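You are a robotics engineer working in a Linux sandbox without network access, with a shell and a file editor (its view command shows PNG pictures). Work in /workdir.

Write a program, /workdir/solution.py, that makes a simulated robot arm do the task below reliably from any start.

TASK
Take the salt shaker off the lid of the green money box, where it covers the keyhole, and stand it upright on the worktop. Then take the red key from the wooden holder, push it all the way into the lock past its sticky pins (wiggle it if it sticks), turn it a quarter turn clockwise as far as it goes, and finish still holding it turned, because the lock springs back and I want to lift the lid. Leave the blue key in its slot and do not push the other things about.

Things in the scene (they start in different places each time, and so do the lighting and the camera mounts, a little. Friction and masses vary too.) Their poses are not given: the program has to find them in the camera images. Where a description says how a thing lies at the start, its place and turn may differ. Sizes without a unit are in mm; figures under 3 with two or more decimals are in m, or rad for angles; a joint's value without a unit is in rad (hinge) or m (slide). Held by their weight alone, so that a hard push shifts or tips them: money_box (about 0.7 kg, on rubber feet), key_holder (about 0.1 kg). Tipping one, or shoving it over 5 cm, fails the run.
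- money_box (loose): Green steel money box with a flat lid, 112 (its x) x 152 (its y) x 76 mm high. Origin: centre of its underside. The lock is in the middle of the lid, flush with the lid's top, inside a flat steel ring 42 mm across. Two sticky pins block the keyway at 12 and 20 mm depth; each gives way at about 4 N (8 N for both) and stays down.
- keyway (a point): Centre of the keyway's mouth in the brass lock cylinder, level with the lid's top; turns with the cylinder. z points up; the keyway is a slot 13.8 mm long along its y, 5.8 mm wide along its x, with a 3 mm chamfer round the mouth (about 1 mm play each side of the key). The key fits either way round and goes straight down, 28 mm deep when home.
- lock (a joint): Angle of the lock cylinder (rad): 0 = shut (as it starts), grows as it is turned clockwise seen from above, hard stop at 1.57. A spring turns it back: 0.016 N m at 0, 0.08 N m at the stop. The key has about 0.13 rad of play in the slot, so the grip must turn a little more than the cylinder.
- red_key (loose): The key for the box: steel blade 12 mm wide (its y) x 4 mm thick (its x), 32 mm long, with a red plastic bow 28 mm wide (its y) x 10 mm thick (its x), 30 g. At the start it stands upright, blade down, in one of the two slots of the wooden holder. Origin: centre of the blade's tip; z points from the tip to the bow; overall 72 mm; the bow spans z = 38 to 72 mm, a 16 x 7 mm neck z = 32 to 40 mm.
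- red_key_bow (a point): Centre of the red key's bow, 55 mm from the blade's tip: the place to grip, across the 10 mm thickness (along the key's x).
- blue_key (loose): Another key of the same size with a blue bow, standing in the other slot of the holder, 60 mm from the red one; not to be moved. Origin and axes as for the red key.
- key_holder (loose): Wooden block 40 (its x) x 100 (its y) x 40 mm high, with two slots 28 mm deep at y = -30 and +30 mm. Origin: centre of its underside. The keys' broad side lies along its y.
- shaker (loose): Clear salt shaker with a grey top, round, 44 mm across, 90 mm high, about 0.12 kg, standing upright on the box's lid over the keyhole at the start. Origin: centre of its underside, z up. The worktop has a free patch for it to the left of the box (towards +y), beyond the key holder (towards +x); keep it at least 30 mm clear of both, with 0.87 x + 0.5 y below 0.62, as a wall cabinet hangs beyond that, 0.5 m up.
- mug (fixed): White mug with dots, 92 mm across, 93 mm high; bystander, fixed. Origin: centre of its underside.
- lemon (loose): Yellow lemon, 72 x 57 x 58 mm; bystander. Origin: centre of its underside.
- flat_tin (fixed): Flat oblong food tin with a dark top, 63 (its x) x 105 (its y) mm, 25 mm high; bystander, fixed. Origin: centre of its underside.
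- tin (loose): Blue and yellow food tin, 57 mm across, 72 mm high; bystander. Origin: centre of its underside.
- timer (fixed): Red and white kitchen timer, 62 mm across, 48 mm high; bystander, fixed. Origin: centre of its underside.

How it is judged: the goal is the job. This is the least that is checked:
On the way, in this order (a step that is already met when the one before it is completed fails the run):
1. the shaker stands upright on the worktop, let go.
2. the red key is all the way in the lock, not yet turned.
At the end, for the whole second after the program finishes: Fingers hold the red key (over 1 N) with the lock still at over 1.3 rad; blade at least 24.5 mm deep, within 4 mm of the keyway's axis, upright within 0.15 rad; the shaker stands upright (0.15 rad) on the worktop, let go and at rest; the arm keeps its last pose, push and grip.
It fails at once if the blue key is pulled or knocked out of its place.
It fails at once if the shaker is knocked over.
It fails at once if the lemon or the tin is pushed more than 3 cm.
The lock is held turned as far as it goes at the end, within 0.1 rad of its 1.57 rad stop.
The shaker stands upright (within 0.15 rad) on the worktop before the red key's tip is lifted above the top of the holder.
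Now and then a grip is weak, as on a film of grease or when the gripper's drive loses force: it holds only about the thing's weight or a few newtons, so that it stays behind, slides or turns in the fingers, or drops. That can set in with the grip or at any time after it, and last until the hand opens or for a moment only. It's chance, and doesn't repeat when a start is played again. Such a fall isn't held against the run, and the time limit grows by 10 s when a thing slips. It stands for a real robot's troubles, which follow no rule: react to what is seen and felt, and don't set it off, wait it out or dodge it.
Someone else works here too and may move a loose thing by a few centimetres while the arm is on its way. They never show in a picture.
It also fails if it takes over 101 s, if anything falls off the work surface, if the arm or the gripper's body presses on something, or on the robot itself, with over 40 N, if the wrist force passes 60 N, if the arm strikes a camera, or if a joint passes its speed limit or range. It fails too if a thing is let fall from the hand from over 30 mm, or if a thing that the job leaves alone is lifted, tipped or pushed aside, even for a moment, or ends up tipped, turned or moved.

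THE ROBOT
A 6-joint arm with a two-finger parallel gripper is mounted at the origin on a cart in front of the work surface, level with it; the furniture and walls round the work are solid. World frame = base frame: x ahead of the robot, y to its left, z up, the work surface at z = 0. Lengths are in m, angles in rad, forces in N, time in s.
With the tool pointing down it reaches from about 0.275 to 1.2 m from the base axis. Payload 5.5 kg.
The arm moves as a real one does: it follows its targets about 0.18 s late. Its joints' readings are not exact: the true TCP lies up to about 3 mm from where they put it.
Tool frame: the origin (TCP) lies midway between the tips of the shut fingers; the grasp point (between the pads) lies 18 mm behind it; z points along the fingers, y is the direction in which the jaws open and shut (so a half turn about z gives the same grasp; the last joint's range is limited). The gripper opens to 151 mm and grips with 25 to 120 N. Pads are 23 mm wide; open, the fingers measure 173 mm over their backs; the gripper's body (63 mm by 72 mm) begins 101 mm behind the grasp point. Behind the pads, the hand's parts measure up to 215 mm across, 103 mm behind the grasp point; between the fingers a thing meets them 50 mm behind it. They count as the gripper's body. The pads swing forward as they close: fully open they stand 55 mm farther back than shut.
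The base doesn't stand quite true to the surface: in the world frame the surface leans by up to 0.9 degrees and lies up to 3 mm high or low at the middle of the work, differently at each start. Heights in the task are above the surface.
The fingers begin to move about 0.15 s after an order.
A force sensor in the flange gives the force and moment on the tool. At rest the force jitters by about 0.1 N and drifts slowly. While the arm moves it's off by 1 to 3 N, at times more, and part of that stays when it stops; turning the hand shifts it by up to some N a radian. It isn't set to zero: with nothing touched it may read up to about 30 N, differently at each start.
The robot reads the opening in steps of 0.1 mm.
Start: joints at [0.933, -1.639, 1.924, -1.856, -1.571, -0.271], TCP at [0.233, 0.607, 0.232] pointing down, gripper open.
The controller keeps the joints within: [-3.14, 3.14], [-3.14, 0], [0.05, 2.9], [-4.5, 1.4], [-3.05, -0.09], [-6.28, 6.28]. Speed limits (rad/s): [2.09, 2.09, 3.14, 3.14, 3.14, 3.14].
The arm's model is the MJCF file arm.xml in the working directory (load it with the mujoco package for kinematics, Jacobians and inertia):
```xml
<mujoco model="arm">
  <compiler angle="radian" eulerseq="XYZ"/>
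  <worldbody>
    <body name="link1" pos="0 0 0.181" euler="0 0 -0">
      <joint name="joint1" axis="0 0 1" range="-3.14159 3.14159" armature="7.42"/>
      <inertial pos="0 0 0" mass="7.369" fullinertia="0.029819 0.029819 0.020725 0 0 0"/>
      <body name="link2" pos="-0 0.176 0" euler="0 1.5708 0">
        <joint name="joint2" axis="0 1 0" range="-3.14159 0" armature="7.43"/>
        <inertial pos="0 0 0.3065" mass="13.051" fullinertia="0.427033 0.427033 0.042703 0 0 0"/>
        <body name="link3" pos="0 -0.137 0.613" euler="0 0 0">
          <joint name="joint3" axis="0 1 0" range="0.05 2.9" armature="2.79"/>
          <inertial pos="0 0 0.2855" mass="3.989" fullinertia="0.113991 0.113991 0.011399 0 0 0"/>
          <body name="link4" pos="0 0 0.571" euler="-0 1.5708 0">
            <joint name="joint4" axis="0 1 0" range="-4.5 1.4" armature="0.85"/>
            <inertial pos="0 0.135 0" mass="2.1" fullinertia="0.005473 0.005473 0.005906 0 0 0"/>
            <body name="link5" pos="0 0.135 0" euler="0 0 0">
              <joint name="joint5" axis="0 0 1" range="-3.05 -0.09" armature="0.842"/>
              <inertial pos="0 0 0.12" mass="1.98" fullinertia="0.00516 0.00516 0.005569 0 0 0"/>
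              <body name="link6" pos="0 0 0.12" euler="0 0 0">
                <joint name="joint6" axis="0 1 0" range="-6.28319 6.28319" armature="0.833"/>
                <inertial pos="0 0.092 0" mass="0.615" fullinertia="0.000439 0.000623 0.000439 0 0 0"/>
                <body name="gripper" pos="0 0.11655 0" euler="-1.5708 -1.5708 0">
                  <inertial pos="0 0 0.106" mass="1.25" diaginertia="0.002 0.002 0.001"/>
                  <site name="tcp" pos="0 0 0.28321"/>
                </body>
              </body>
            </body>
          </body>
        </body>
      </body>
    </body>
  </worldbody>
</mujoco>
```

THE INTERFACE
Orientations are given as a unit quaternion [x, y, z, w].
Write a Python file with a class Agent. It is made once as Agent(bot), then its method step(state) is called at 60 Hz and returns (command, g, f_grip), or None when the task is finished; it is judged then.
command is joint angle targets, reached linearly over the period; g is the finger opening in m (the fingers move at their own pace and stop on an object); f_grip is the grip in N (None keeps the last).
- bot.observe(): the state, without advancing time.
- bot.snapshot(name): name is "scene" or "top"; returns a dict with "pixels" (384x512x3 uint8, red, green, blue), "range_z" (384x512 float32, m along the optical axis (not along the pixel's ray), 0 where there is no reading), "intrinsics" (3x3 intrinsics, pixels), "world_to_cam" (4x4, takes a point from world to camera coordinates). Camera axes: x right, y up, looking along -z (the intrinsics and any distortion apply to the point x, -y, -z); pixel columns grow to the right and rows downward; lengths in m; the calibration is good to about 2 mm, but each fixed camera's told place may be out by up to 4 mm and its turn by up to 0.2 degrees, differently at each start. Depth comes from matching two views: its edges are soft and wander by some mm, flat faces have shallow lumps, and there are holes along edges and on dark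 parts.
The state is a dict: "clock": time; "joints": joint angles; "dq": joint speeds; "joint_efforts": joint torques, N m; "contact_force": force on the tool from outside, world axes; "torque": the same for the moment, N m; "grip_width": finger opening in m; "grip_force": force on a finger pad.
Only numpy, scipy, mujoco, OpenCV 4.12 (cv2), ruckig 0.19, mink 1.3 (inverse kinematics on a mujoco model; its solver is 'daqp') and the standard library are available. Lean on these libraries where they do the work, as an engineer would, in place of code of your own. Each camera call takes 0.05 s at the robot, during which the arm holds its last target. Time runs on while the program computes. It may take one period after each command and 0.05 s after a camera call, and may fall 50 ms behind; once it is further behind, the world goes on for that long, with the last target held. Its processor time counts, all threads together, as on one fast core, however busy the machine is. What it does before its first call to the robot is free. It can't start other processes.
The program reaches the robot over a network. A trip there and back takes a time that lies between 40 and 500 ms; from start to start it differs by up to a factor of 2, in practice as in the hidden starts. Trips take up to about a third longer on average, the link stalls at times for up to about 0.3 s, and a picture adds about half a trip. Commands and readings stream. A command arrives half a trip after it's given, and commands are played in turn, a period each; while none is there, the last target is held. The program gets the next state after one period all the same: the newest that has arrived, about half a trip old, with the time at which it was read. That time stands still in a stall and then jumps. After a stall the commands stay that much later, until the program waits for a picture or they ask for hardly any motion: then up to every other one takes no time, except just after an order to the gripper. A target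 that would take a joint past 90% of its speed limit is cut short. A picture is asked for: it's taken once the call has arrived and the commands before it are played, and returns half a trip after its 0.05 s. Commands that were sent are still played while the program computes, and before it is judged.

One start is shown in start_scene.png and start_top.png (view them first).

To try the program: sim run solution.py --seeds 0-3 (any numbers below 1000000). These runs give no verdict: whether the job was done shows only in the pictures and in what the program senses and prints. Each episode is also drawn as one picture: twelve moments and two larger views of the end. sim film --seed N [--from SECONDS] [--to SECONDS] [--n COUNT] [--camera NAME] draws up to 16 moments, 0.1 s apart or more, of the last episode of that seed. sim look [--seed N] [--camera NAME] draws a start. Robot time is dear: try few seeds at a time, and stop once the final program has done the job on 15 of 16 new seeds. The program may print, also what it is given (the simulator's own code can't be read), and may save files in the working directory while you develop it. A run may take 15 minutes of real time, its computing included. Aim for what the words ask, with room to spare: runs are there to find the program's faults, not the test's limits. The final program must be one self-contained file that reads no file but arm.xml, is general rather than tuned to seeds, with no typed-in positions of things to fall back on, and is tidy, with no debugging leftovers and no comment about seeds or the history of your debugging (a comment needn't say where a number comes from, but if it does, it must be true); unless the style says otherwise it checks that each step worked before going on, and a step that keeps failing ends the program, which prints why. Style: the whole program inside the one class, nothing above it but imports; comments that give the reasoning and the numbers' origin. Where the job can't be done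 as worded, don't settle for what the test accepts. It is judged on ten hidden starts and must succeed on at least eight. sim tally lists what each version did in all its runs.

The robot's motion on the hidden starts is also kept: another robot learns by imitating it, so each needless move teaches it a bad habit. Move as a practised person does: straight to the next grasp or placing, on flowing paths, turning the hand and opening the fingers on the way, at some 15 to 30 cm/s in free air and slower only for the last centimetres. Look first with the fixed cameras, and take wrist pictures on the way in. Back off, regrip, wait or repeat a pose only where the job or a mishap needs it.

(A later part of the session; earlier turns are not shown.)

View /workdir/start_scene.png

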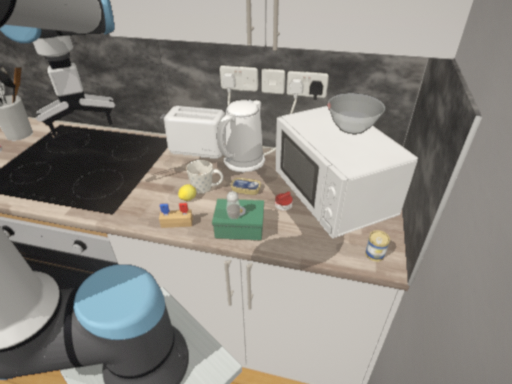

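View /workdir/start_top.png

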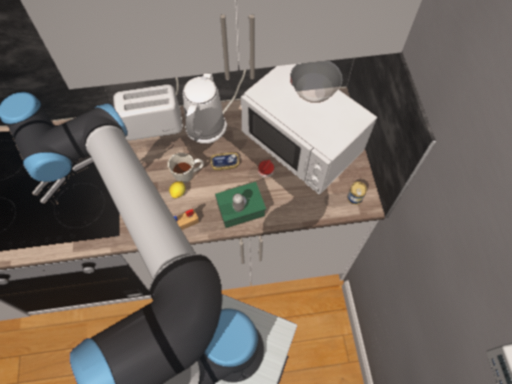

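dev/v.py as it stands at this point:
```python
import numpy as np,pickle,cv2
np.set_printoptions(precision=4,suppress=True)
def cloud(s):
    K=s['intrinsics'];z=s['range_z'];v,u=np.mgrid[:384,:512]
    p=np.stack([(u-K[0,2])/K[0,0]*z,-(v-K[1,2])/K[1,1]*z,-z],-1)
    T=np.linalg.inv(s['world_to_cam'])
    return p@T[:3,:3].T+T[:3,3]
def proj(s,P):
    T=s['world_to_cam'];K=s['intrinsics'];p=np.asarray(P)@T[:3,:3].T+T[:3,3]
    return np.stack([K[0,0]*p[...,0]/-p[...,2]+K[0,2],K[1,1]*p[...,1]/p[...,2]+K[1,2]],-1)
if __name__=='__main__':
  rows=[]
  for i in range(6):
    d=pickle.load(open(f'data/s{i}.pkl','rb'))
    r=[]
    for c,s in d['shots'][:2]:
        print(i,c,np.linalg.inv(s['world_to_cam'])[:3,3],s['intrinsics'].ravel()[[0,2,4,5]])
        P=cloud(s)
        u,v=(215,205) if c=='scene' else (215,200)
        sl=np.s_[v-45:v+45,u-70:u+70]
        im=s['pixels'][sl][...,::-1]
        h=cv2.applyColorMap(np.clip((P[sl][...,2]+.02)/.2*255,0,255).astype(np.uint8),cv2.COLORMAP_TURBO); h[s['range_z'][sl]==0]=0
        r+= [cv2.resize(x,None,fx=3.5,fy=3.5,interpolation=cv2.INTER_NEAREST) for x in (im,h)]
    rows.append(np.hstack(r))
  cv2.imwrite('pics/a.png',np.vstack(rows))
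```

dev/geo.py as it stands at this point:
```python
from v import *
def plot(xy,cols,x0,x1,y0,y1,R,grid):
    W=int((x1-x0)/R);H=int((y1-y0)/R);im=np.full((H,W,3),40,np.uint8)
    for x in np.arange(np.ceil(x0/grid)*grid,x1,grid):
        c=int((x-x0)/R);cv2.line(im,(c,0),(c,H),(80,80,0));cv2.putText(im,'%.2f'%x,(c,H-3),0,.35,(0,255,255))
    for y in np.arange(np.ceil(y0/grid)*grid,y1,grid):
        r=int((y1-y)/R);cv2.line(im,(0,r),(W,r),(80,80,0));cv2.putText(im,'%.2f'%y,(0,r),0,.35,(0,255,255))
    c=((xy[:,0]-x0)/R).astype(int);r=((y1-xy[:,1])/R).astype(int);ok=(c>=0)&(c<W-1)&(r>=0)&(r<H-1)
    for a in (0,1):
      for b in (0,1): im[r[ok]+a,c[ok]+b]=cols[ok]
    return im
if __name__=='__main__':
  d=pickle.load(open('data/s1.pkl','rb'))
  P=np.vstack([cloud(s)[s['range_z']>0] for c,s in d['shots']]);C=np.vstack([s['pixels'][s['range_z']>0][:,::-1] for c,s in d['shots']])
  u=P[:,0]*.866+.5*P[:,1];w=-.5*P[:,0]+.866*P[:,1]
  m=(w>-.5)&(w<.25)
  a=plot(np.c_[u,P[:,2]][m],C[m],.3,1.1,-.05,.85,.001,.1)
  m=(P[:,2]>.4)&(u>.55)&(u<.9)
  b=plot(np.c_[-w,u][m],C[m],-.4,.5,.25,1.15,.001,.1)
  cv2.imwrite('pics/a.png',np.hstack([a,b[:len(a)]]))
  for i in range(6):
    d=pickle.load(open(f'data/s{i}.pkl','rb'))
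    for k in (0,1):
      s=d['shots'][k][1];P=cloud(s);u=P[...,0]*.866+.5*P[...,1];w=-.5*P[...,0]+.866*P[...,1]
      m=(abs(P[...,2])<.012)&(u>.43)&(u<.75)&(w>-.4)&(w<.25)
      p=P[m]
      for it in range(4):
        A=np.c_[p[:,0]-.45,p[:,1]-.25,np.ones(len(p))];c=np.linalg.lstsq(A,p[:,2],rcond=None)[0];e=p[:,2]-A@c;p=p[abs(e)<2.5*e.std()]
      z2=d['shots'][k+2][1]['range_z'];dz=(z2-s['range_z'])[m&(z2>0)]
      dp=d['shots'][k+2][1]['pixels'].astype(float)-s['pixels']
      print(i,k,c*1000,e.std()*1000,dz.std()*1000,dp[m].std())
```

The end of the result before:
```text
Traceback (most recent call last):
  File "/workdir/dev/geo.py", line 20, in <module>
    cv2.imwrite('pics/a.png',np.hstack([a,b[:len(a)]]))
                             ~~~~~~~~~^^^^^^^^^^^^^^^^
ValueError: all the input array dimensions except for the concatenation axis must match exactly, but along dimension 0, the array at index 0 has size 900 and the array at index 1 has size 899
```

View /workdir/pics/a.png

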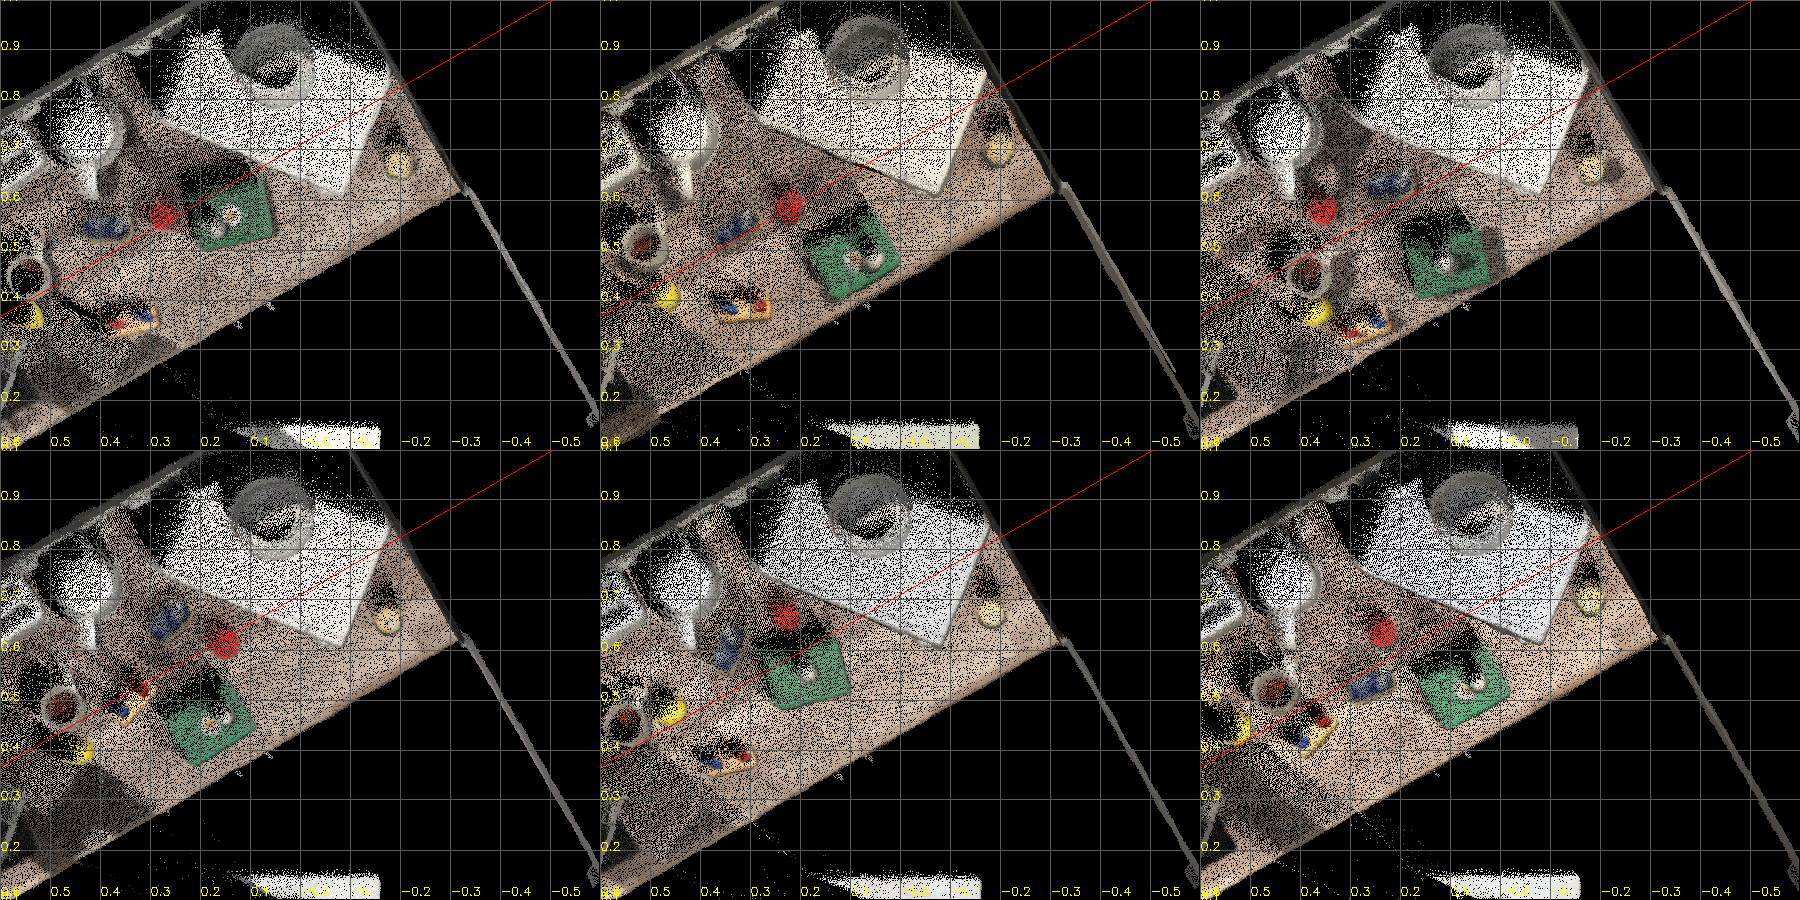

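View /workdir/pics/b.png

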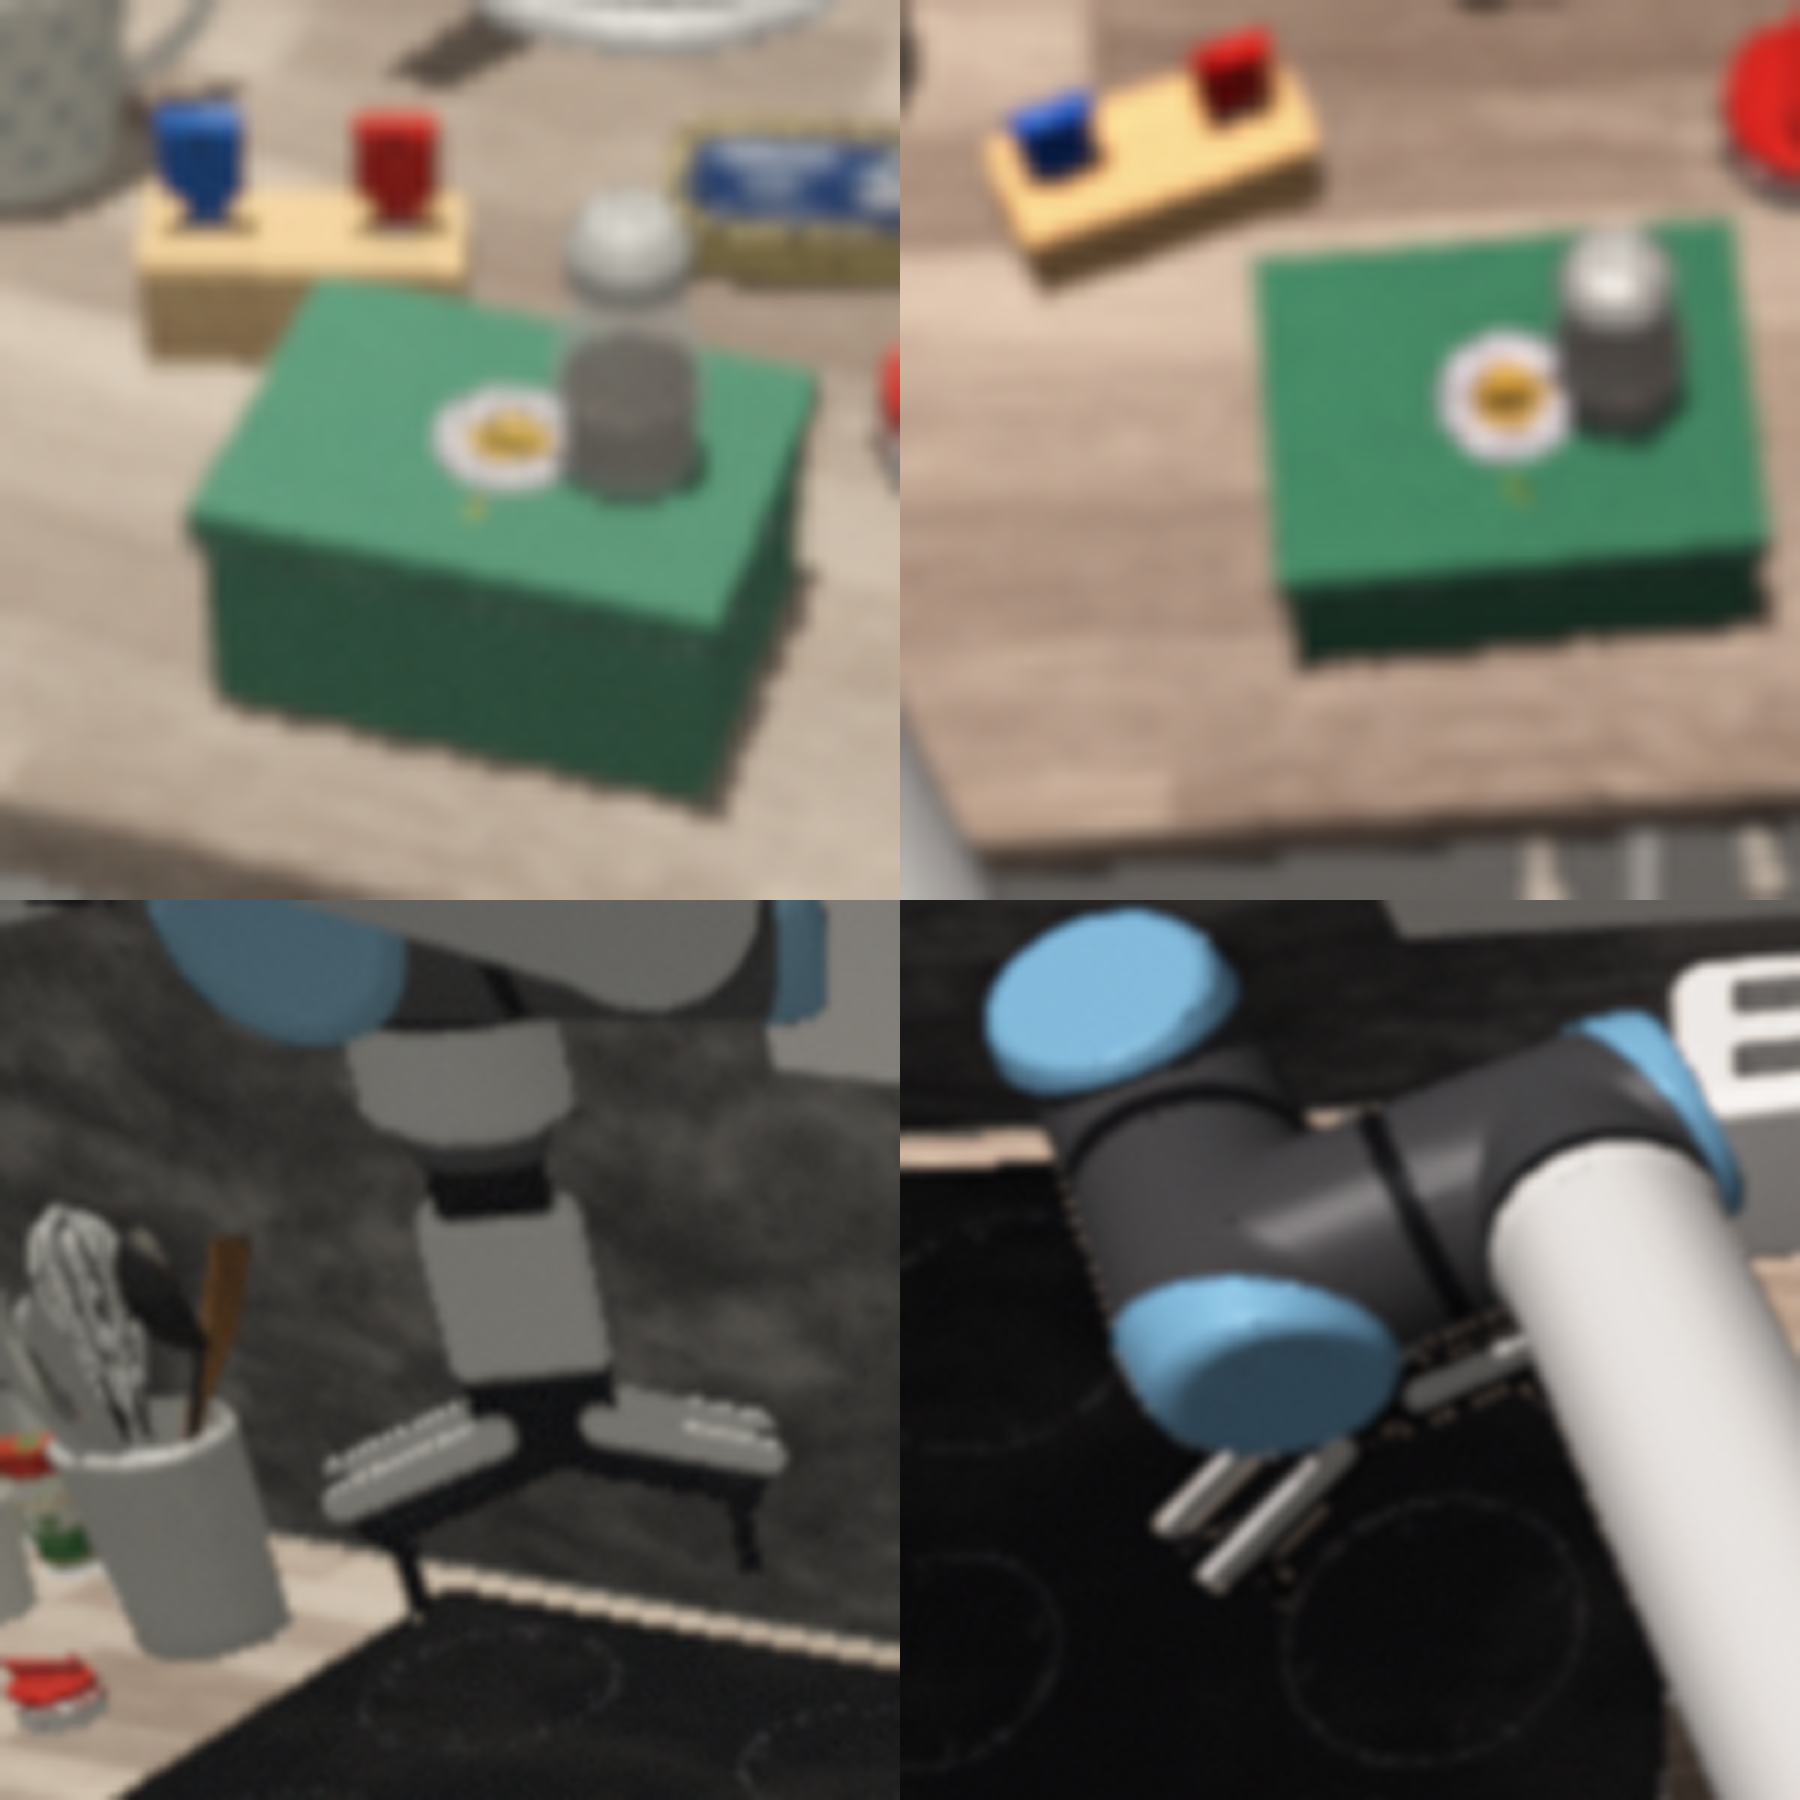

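```bash
cd /workdir; sed -i 's/np.hstack(\[a,b\[:len(a)\]\])/np.hstack([a[:890],b[:890]])/' dev/geo.py; python dev/geo.py
```

View /workdir/pics/a.png

```text
0 0 [-1.4493 10.2122  7.9125] 1.8692333802255015 3.9246333 0.7964979284885711
0 1 [-1.751   6.4329  7.569 ] 2.912820200181086 5.7882123 0.8354425132985995
1 0 [-9.6679  3.7897 -3.9986] 2.2386158868337613 4.4079027 0.858489259194647
1 1 [-6.4123  3.7034  5.1679] 3.7847126427123223 6.127503 0.8347005022345018
2 0 [ 4.9027 13.1906  0.8585] 2.228442567675905 4.273494 0.849514392654721
2 1 [4.5761 6.653  5.2878] 3.5836493289454117 6.7183814 0.8365245157954767
3 0 [22.068   3.7007 -1.6939] 2.382674923605196 4.4997606 0.911069582723212
3 1 [19.3788  3.7812  0.2802] 4.220639614206648 6.595333 0.8281776777840578
4 0 [-8.12   -0.4472  6.6811] 2.0683199383628774 4.0952005 0.8389908322665082
4 1 [-7.6654  0.0105  2.6666] 4.318015316011916 6.2391205 0.7756765107923376
5 0 [ 0.8347 14.0643 -1.7744] 2.4266801398188367 4.4456253 0.8447714698257304
5 1 [ 1.4366 12.6839 -3.1762] 4.4571983194232345 6.6390285 0.7650473539524515
```

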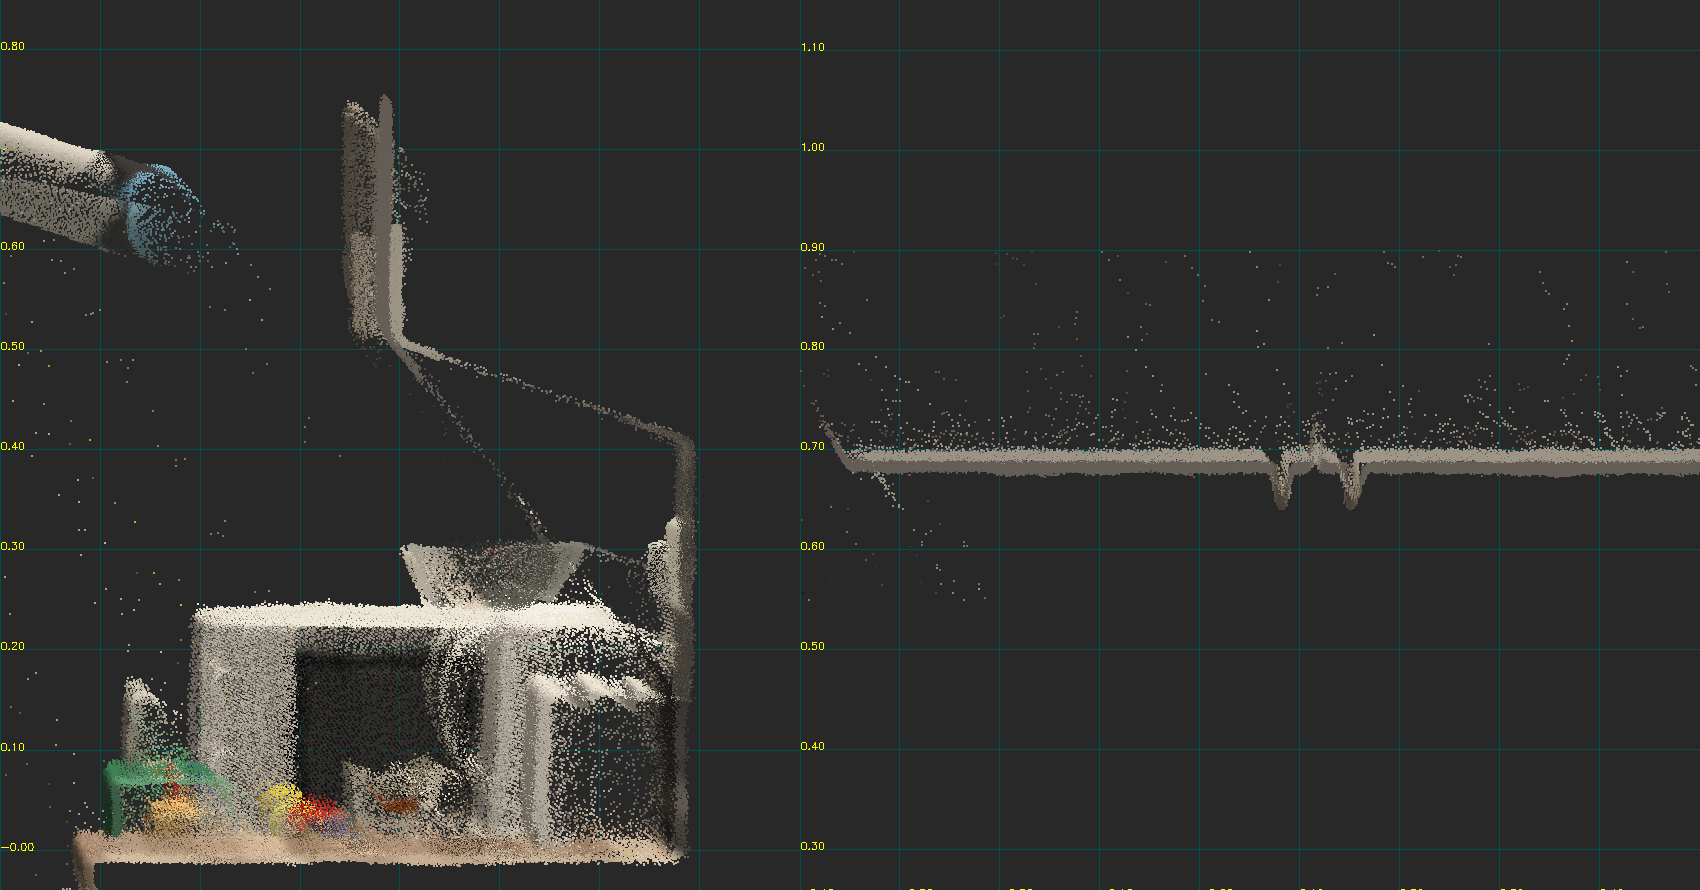

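```bash
cd /workdir; cat > dev/explore.py <<'E'
import numpy as np, pickle, os, cv2, mujoco, mink, time
from scipy.spatial.transform import Rotation as Rot
def cloud(s):
    K=s['intrinsics'];z=s['range_z'];v,u=np.mgrid[:384,:512]
    p=np.stack([(u-K[0,2])/K[0,0]*z,-(v-K[1,2])/K[1,1]*z,-z],-1)
    T=np.linalg.inv(s['world_to_cam'])
    return p@T[:3,:3].T+T[:3,3]
class Agent:
    def __init__(s,bot):
        s.m=mujoco.MjModel.from_xml_path('arm.xml'); s.cfg=mink.Configuration(s.m); s.d=mujoco.MjData(s.m)
        s.task=mink.FrameTask('tcp','site',1.,1.)
        s.bot=bot; s.st=bot.observe(); s.cfg.update(s.st['joints']); s.pose=s.fk(s.st['joints']); s.g=.15; s.f=25
        s.log=[]; s.shots=[]; s.gen=s.run(); s.tag=''
    def fk(s,q):
        s.d.qpos[:]=q; mujoco.mj_kinematics(s.m,s.d); R=s.d.site_xmat[0].reshape(3,3)
        return np.r_[s.d.site_xpos[0],np.arctan2(R[1,1],R[0,1])]
    def step(s,st):
        s.st=st
        try: next(s.gen)
        except StopIteration:
            pickle.dump(dict(log=s.log,shots=s.shots),open('/workdir/data/ex%d.pkl'%int(abs(s.shots[0][2]['world_to_cam'][0,3])*1e5),'wb')); return None
        c,n=np.cos(s.pose[3]),np.sin(s.pose[3]); y=np.array([c,n,0]); z=np.array([0,0,-1.]); R=np.c_[np.cross(y,z),y,z]
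        s.task.set_target(mink.SE3.from_rotation_and_translation(mink.SO3.from_matrix(R),s.pose[:3]))
        for i in range(2): s.cfg.integrate_inplace(mink.solve_ik(s.cfg,[s.task],1.,'daqp',1e-9),1.)
        s.log.append((s.tag,st,s.pose.copy(),s.fk(st['joints']),s.g))
        return s.cfg.q.copy(),s.g,s.f
    def move(s,p,T):
        a=s.pose.copy();p=np.array(p);n=int(T*60)
        for i in range(1,n+1):
            t=i/n;s.pose=a+(p-a)*(10*t**3-15*t**4+6*t**5); yield
    def wait(s,T):
        for i in range(int(T*60)): yield
    def snap(s):
        r=[]
        for c in('scene','top'):
            r.append(s.bot.snapshot(c)); s.shots.append((s.tag,c,r[-1],s.bot.observe(),s.pose.copy()))
        return r
    def see(s):
        r=s.snap();out=[]
        for v in r:
            P=cloud(v);u=P[...,0]*.866+.5*P[...,1];w=-.5*P[...,0]+.866*P[...,1]
            roi=(u>.38)&(u<.72)&(w>-.4)&(w<.3)&(v['range_z']>0)
            P[...,2]-=np.median(P[roi&(abs(P[...,2])<.015)][:,2])
            out.append((P[roi],v['pixels'][roi].astype(float)))
        P=np.vstack([o[0] for o in out]);C=np.vstack([o[1] for o in out]);R,G,B=C.T
        lid=P[(G>1.25*R)&(G>1.1*B)&(abs(P[:,2]-.076)<.008)]
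        (cx,cy),(a,b),t=cv2.minAreaRect(lid[:,:2].astype(np.float32));t=np.radians(t)+(0 if a<b else np.pi/2);t=(t+1.1)%np.pi-1.1
        box=np.array([cx,cy,t])
        m=(np.hypot(*(P[:,:2]-box[:2]).T)<.07)&(P[:,2]>.15)&(P[:,2]<.172); sh=np.median(P[m,:2],0) if m.any() else None
        k=(P[:,2]>.062)&(P[:,2]<.095)
        bl=np.median(P[k&(B>1.8*R)&(B>1.3*G),:2],0); rd=np.median(P[k&(R>2.2*G)&(R>2.2*B)&(np.hypot(*(P[:,:2]-bl).T)<.08),:2],0)
        d=rd-bl;ky=(np.arctan2(d[1],d[0])+np.pi/2+1.1)%np.pi-1.1
        print(s.tag,box,sh,rd,bl,ky); return box,sh,rd,ky
    def down(s,zmin,v,lim):
        yield from s.wait(.6); f0=s.st['contact_force'].copy()
        while s.pose[2]>zmin and s.st['contact_force'][2]-f0[2]<lim:
            s.pose[2]-=v/60; yield
        yield from s.wait(.8); print(s.tag,s.pose,s.fk(s.st['joints']),s.st['contact_force']-f0)
    def run(s):
        print(s.pose); s.tag='start'; box,sh,rd,ky=s.see()
        o=np.round((s.pose[3]-0)/np.pi)*np.pi
        s.g=.075; s.tag='toshaker'; yield from s.move([*sh,.185,o-.7],2.5); yield from s.wait(.5); s.tag='hovshaker'; box,sh,rd,ky=s.see()
        yield from s.move([*sh,.105,o-.7],1); yield from s.wait(.4); s.tag='close1'; s.g=0.02; yield from s.wait(1.5); s.snap()
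        s.tag='carry'; yield from s.move([*sh,.135,o-.7],.6); pl=[.44,.25] if box[1]<.15 else [.45,.28]
        yield from s.move([*pl,.135,o-.7],1.2); yield from s.move([*pl,.036,o-.7],1.2); s.tag='place'; yield from s.down(.02,.005,3); s.snap()
        s.g=.07; yield from s.wait(1); s.tag='tokey'; yield from s.move([*pl,.12,o-.7],1); s.g=.035
        yield from s.move([*rd,.115,o+ky],1.5); yield from s.wait(.5); s.tag='hovkey'; box,_,rd,ky=s.see()
        yield from s.move([*rd,.056,o+ky],1); yield from s.wait(.4); s.tag='close2'; s.snap(); s.g=0; s.f=40; yield from s.wait(1.5); s.snap()
        s.tag='tolock'; yield from s.move([*rd,.15,o+ky],1.5);yield from s.move([*box[:2],.15,o+box[2]],1.5); yield from s.move([*box[:2],.13,o+box[2]],.6); yield from s.wait(.5); s.tag='hovlock'; s.snap()
        s.tag='insert'; yield from s.down(.085,.006,18); s.snap()
        if s.pose[2]<.1:
            s.tag='turn'; s.pose[2]+=.002; p=s.pose.copy(); p[3]-=1.5; yield from s.move(p,2); p[3]-=.35; yield from s.move(p,3); yield from s.wait(1); s.snap()
E
sim run dev/explore.py --seeds 0-1; ls data pics
```

```text
seed 0: stopped at 19.66 s: the program stopped with an error, or used up its computing time (19.66 s, 0.23 s of it while the program computed)
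  peaks (forces smoothed over 0.04 s; joint_speed as a share of its limit): {'wrist_N': 32.8, 'joint_speed': 0.36}
  printed:
    numpy/_core/fromnumeric.py:3860: RuntimeWarning: Mean of empty slice.
      return _methods._mean(a, axis=axis, dtype=dtype,
    numpy/_core/_methods.py:136: RuntimeWarning: invalid value encountered in divide
      ret = um.true_divide(
    Traceback (most recent call last):
    ValueError: expected 6 finite numbers
    [ 0.23311998  0.60677194  0.23200853 -0.36679011]
    start [0.5680964  0.1381482  0.18570913] [0.54203336 0.16630423] [0.3504437  0.36005821] [0.3638353 0.3053989] 0.24026837336718598
    hovshaker [0.56847191 0.13690335 0.18174393] [0.53950614 0.16412176] [0.35274616 0.36161246] [0.36292866 0.30451839] 0.17649044544335402
    place [ 0.44        0.25        0.02808333 -0.7       ] [ 0.44134347  0.25055816  0.02951764 -0.69974486] [-10.58273806   0.70411715  32.83353201]
    hovkey [0.56892377 0.13777794 0.19328103] None [nan nan] [0.66385085 0.03522946] nan
seed 1: ran (35.97 s, 0.31 s of it while the program computed)
  peaks (forces smoothed over 0.04 s; joint_speed as a share of its limit): {'wrist_N': 36.98, 'joint_speed': 0.52}
  printed:
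    [ 0.23312002  0.60677431  0.23200931 -0.36679331]
    start [0.52533865 0.0825593  0.51451297] [0.47783837 0.04719287] [0.38776783 0.27720954] [0.38202384 0.3342963 ] 0.1002811094319378
    hovshaker [0.49011481 0.09094328 0.47537968] [0.48055821 0.04648236] [0.38774171 0.27813117] [0.38288189 0.33469146] 0.08571236275429595
    place [ 0.44        0.25        0.02708333 -0.7       ] [ 0.44154799  0.25040011  0.02865781 -0.69984756] [-10.28395742  -1.03340884  33.57694582]
    hovkey [0.51483411 0.06781717 0.83763467] None [0.37860606 0.28052907] [0.38241102 0.33683281] -0.06747643358619393
    insert [0.51483411 0.06781717 0.1056     0.83763467] [0.51722808 0.06735236 0.10820439 0.83771865] [-7.23638937  1.01950629 36.44888834]
seed 0 drawn, picture: /workdir/pics/film_8_0.png
seed 1 drawn, picture: /workdir/pics/film_8_1.png
2 run
data:
ex25496.pkl
s0.pkl
s1.pkl
s2.pkl
s3.pkl
s4.pkl
s5.pkl

pics:
a.png
b.png
film_8_0.png
film_8_1.png
```

```bash
cd /workdir; cat > dev/plot.py <<'E'
import numpy as np,cv2
def plots(t,series,fn,W=1600,H=190):
    ims=[]
    for name,ys in series:
        ys=np.array(ys,float).reshape(len(t),-1);im=np.full((H,W,3),255,np.uint8);lo,hi=ys.min(),ys.max()+1e-9
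        X=lambda x:60+(x-t[0])/(t[-1]-t[0])*(W-70);Y=lambda y:H-15-(y-lo)/(hi-lo)*(H-30)
        for x in np.arange(np.ceil(t[0]),t[-1],1. if t[-1]-t[0]>5 else .25): cv2.line(im,(int(X(x)),0),(int(X(x)),H),(225,225,225));cv2.putText(im,'%g'%x,(int(X(x)),H-2),0,.35,(0,0,0))
        for y in np.linspace(lo,hi,5): cv2.line(im,(60,int(Y(y))),(W,int(Y(y))),(225,225,225));cv2.putText(im,'%.4g'%y,(0,int(Y(y))),0,.38,(0,0,0))
        for k in range(ys.shape[1]): cv2.polylines(im,[np.c_[X(t),Y(ys[:,k])].astype(np.int32)],False,[(0,0,220),(0,160,0),(220,0,0),(0,0,0)][k],1,cv2.LINE_AA)
        cv2.putText(im,name,(70,12),0,.5,(0,0,0));ims.append(im)
    cv2.imwrite(fn,np.vstack(ims))
E
cat > dev/ex1.py <<'E'
from v import *; from plot import *
d=pickle.load(open('data/ex25496.pkl','rb'));L=d['log']
t=np.array([l[1]['clock'] for l in L]);g=lambda k:np.array([l[1][k] for l in L]);cmd=np.array([l[2] for l in L]);act=np.array([l[3] for l in L])
plots(t,[('z',np.c_[cmd[:,2],act[:,2]]),('err',np.clip((act-cmd)[:,:3]*1000,-4,4)),('F',np.clip(g('contact_force')-g('contact_force')[0],-6,6)),('T',np.clip(g('torque')-g('torque')[0],-.5,.5)),('w',np.c_[g('grip_width'),[l[4] for l in L]]),('gf',g('grip_force'))],'pics/a.png')
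for i in range(len(L)):
    if L[i][0] in('place',) and i%4==0 and cmd[i,2]<.031: print(t[i],cmd[i,2]*1000,(act[i,:3]-[.44,.25,0])*1000,g('contact_force')[i]-g('contact_force')[0])
ims={'scene':[],'top':[]}
for tag,c,s,st,pose in d['shots'][2:]:
    u,v=proj(s,pose[:3]).astype(int);im=cv2.resize(s['pixels'][v-50:v+30,u-35:u+35,::-1],None,fx=3.5,fy=3.5,interpolation=cv2.INTER_CUBIC);cv2.putText(im,tag,(0,12),0,.5,(0,255,255));ims[c].append(im);print(tag,st['grip_width'],st['grip_force'])
cv2.imwrite('pics/b.png',np.vstack([np.hstack(v) for v in ims.values()]))
E
python dev/ex1.py
```

View /workdir/pics/a.png

View /workdir/pics/b.png

View /workdir/pics/film_8_1.png

```text
12.3917 30.750000000000124 [-0.0007 -0.0051 32.6326] [-0.2205 -0.8045 -0.4672]
12.4417 30.416666666666785 [-0.0029 -0.0048 32.3859] [-0.4321 -0.7753  0.1005]
12.5417 30.08333333333345 [-0.0049 -0.0059 31.975 ] [-0.7779 -0.4164 -0.0153]
12.6 29.75000000000011 [-0.0041 -0.0054 31.732 ] [-0.7227 -0.3061  0.3476]
12.6417 29.41666666666677 [-0.0042 -0.0048 31.5454] [-0.8726 -0.159   0.2165]
12.725 29.08333333333343 [-0.0054 -0.0063 31.153 ] [-0.8845 -0.1922  0.146 ]
12.775 28.750000000000096 [-0.0084 -0.0044 30.9084] [-0.9552 -0.0632  0.092 ]
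12.8417 28.416666666666757 [-0.0091 -0.0062 30.5781] [-0.567   0.0032 -0.1395]
12.925 28.083333333333417 [-0.012  -0.0045 30.1658] [-0.5676 -0.2852 -0.0424]
12.9917 27.75000000000008 [-0.0139 -0.0054 29.8325] [-0.369 -0.318 -0.019]
13.0667 27.416666666666742 [-0.0152 -0.0052 29.4575] [-0.5051 -0.3806 -0.0069]
13.125 27.083333333333403 [-0.0097 -0.0004 29.17  ] [-0.9504  0.3828  2.6935]
13.2083 27.083333333333403 [ 0.2573  0.1429 29.0269] [-4.6596  0.226  11.5852]
13.275 27.083333333333403 [ 0.4843  0.2006 28.9418] [-5.9529 -0.213  16.3289]
13.2833 27.083333333333403 [ 0.5156  0.205  28.9297] [-5.807  0.024 17.128]
13.35 27.083333333333403 [ 0.7713  0.246  28.8459] [-7.0155 -0.4981 22.2704]
13.4583 27.083333333333403 [ 1.1896  0.3186 28.7243] [-8.8141 -1.0814 29.621 ]
13.5417 27.083333333333403 [ 1.4051  0.3563 28.6845] [-9.5208 -1.2006 31.9916]
13.575 27.083333333333403 [ 1.4568  0.3648 28.6758] [-9.8367 -1.283  32.3744]
13.6417 27.083333333333403 [ 1.5101  0.3814 28.6648] [-10.2748  -1.3931  33.3059]
13.725 27.083333333333403 [ 1.5319  0.3932 28.6584] [-10.6165  -1.2619  33.9286]
13.7917 27.083333333333403 [ 1.5421  0.3976 28.6579] [-10.4666  -1.1694  33.9319]
13.8417 27.083333333333403 [ 1.5422  0.3986 28.6558] [-10.7365  -1.4757  33.9309]
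13.925 27.083333333333403 [ 1.5491  0.3988 28.6588] [-10.7658  -1.1815  34.1199]
14.675 27.083333333333403 [ 1.5474  0.4015 28.6564] [-10.6863  -1.3818  34.0313]
14.7417 27.083333333333403 [ 1.5475  0.3999 28.6556] [-10.9878  -1.5026  34.5441]
14.8083 27.083333333333403 [ 1.5503  0.4015 28.6585] [-10.6973  -1.52    34.0979]
14.875 27.083333333333403 [ 1.5484  0.3994 28.6555] [-10.6839  -1.3586  34.1796]
14.9167 27.083333333333403 [ 1.5479  0.4025 28.6573] [-10.831   -1.2292  34.241 ]
15.0083 27.083333333333403 [ 1.4503  0.3489 28.514 ] [ 0.4865 -0.6851  1.6571]
15.075 27.083333333333403 [ 0.3548  0.0555 27.4727] [-0.4988 -0.5061 -0.0828]
15.1167 27.083333333333403 [ 0.1214  0.0072 27.235 ] [-1.1118 -0.8897  0.2318]
15.2083 27.083333333333403 [ 0.0319 -0.0126 27.1144] [-0.9158 -0.8865  0.1919]
15.275 27.083333333333403 [ 0.0231 -0.0121 27.0972] [-1.0896 -0.533   0.1371]
15.3333 27.083333333333403 [ 0.0207 -0.0134 27.0935] [-0.8784 -0.7141  0.0525]
15.4083 27.083333333333403 [ 0.0202 -0.0116 27.0929] [-0.7853 -0.8313  0.0939]
15.4583 27.083333333333403 [ 0.0211 -0.0112 27.0933] [-0.7785 -0.8167  0.3348]
15.5083 27.083333333333403 [ 0.0211 -0.0114 27.0931] [-0.8758 -0.4948  0.3188]
15.6083 27.083333333333403 [ 0.0199 -0.0127 27.0911] [-0.7203 -0.5629  0.2363]
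hovshaker 0.07497 0.0
hovshaker 0.07497 0.0
close1 0.039474 24.928423019082402
close1 0.039474 24.92860236496199
place 0.039372 30.527205768867134
place 0.039372 30.528035453571647
hovkey 0.034985999999999996 0.0
hovkey 0.034985999999999996 0.0
close2 0.034985999999999996 0.0
close2 0.034985999999999996 0.0
close2 0.009588 9.237538576126099
close2 0.009588 9.237657487392426
hovlock 0.009588 9.079062044620514
hovlock 0.009588 9.079253822565079
insert 0.008568 46.49197518825531
insert 0.008568 46.491862535476685
```

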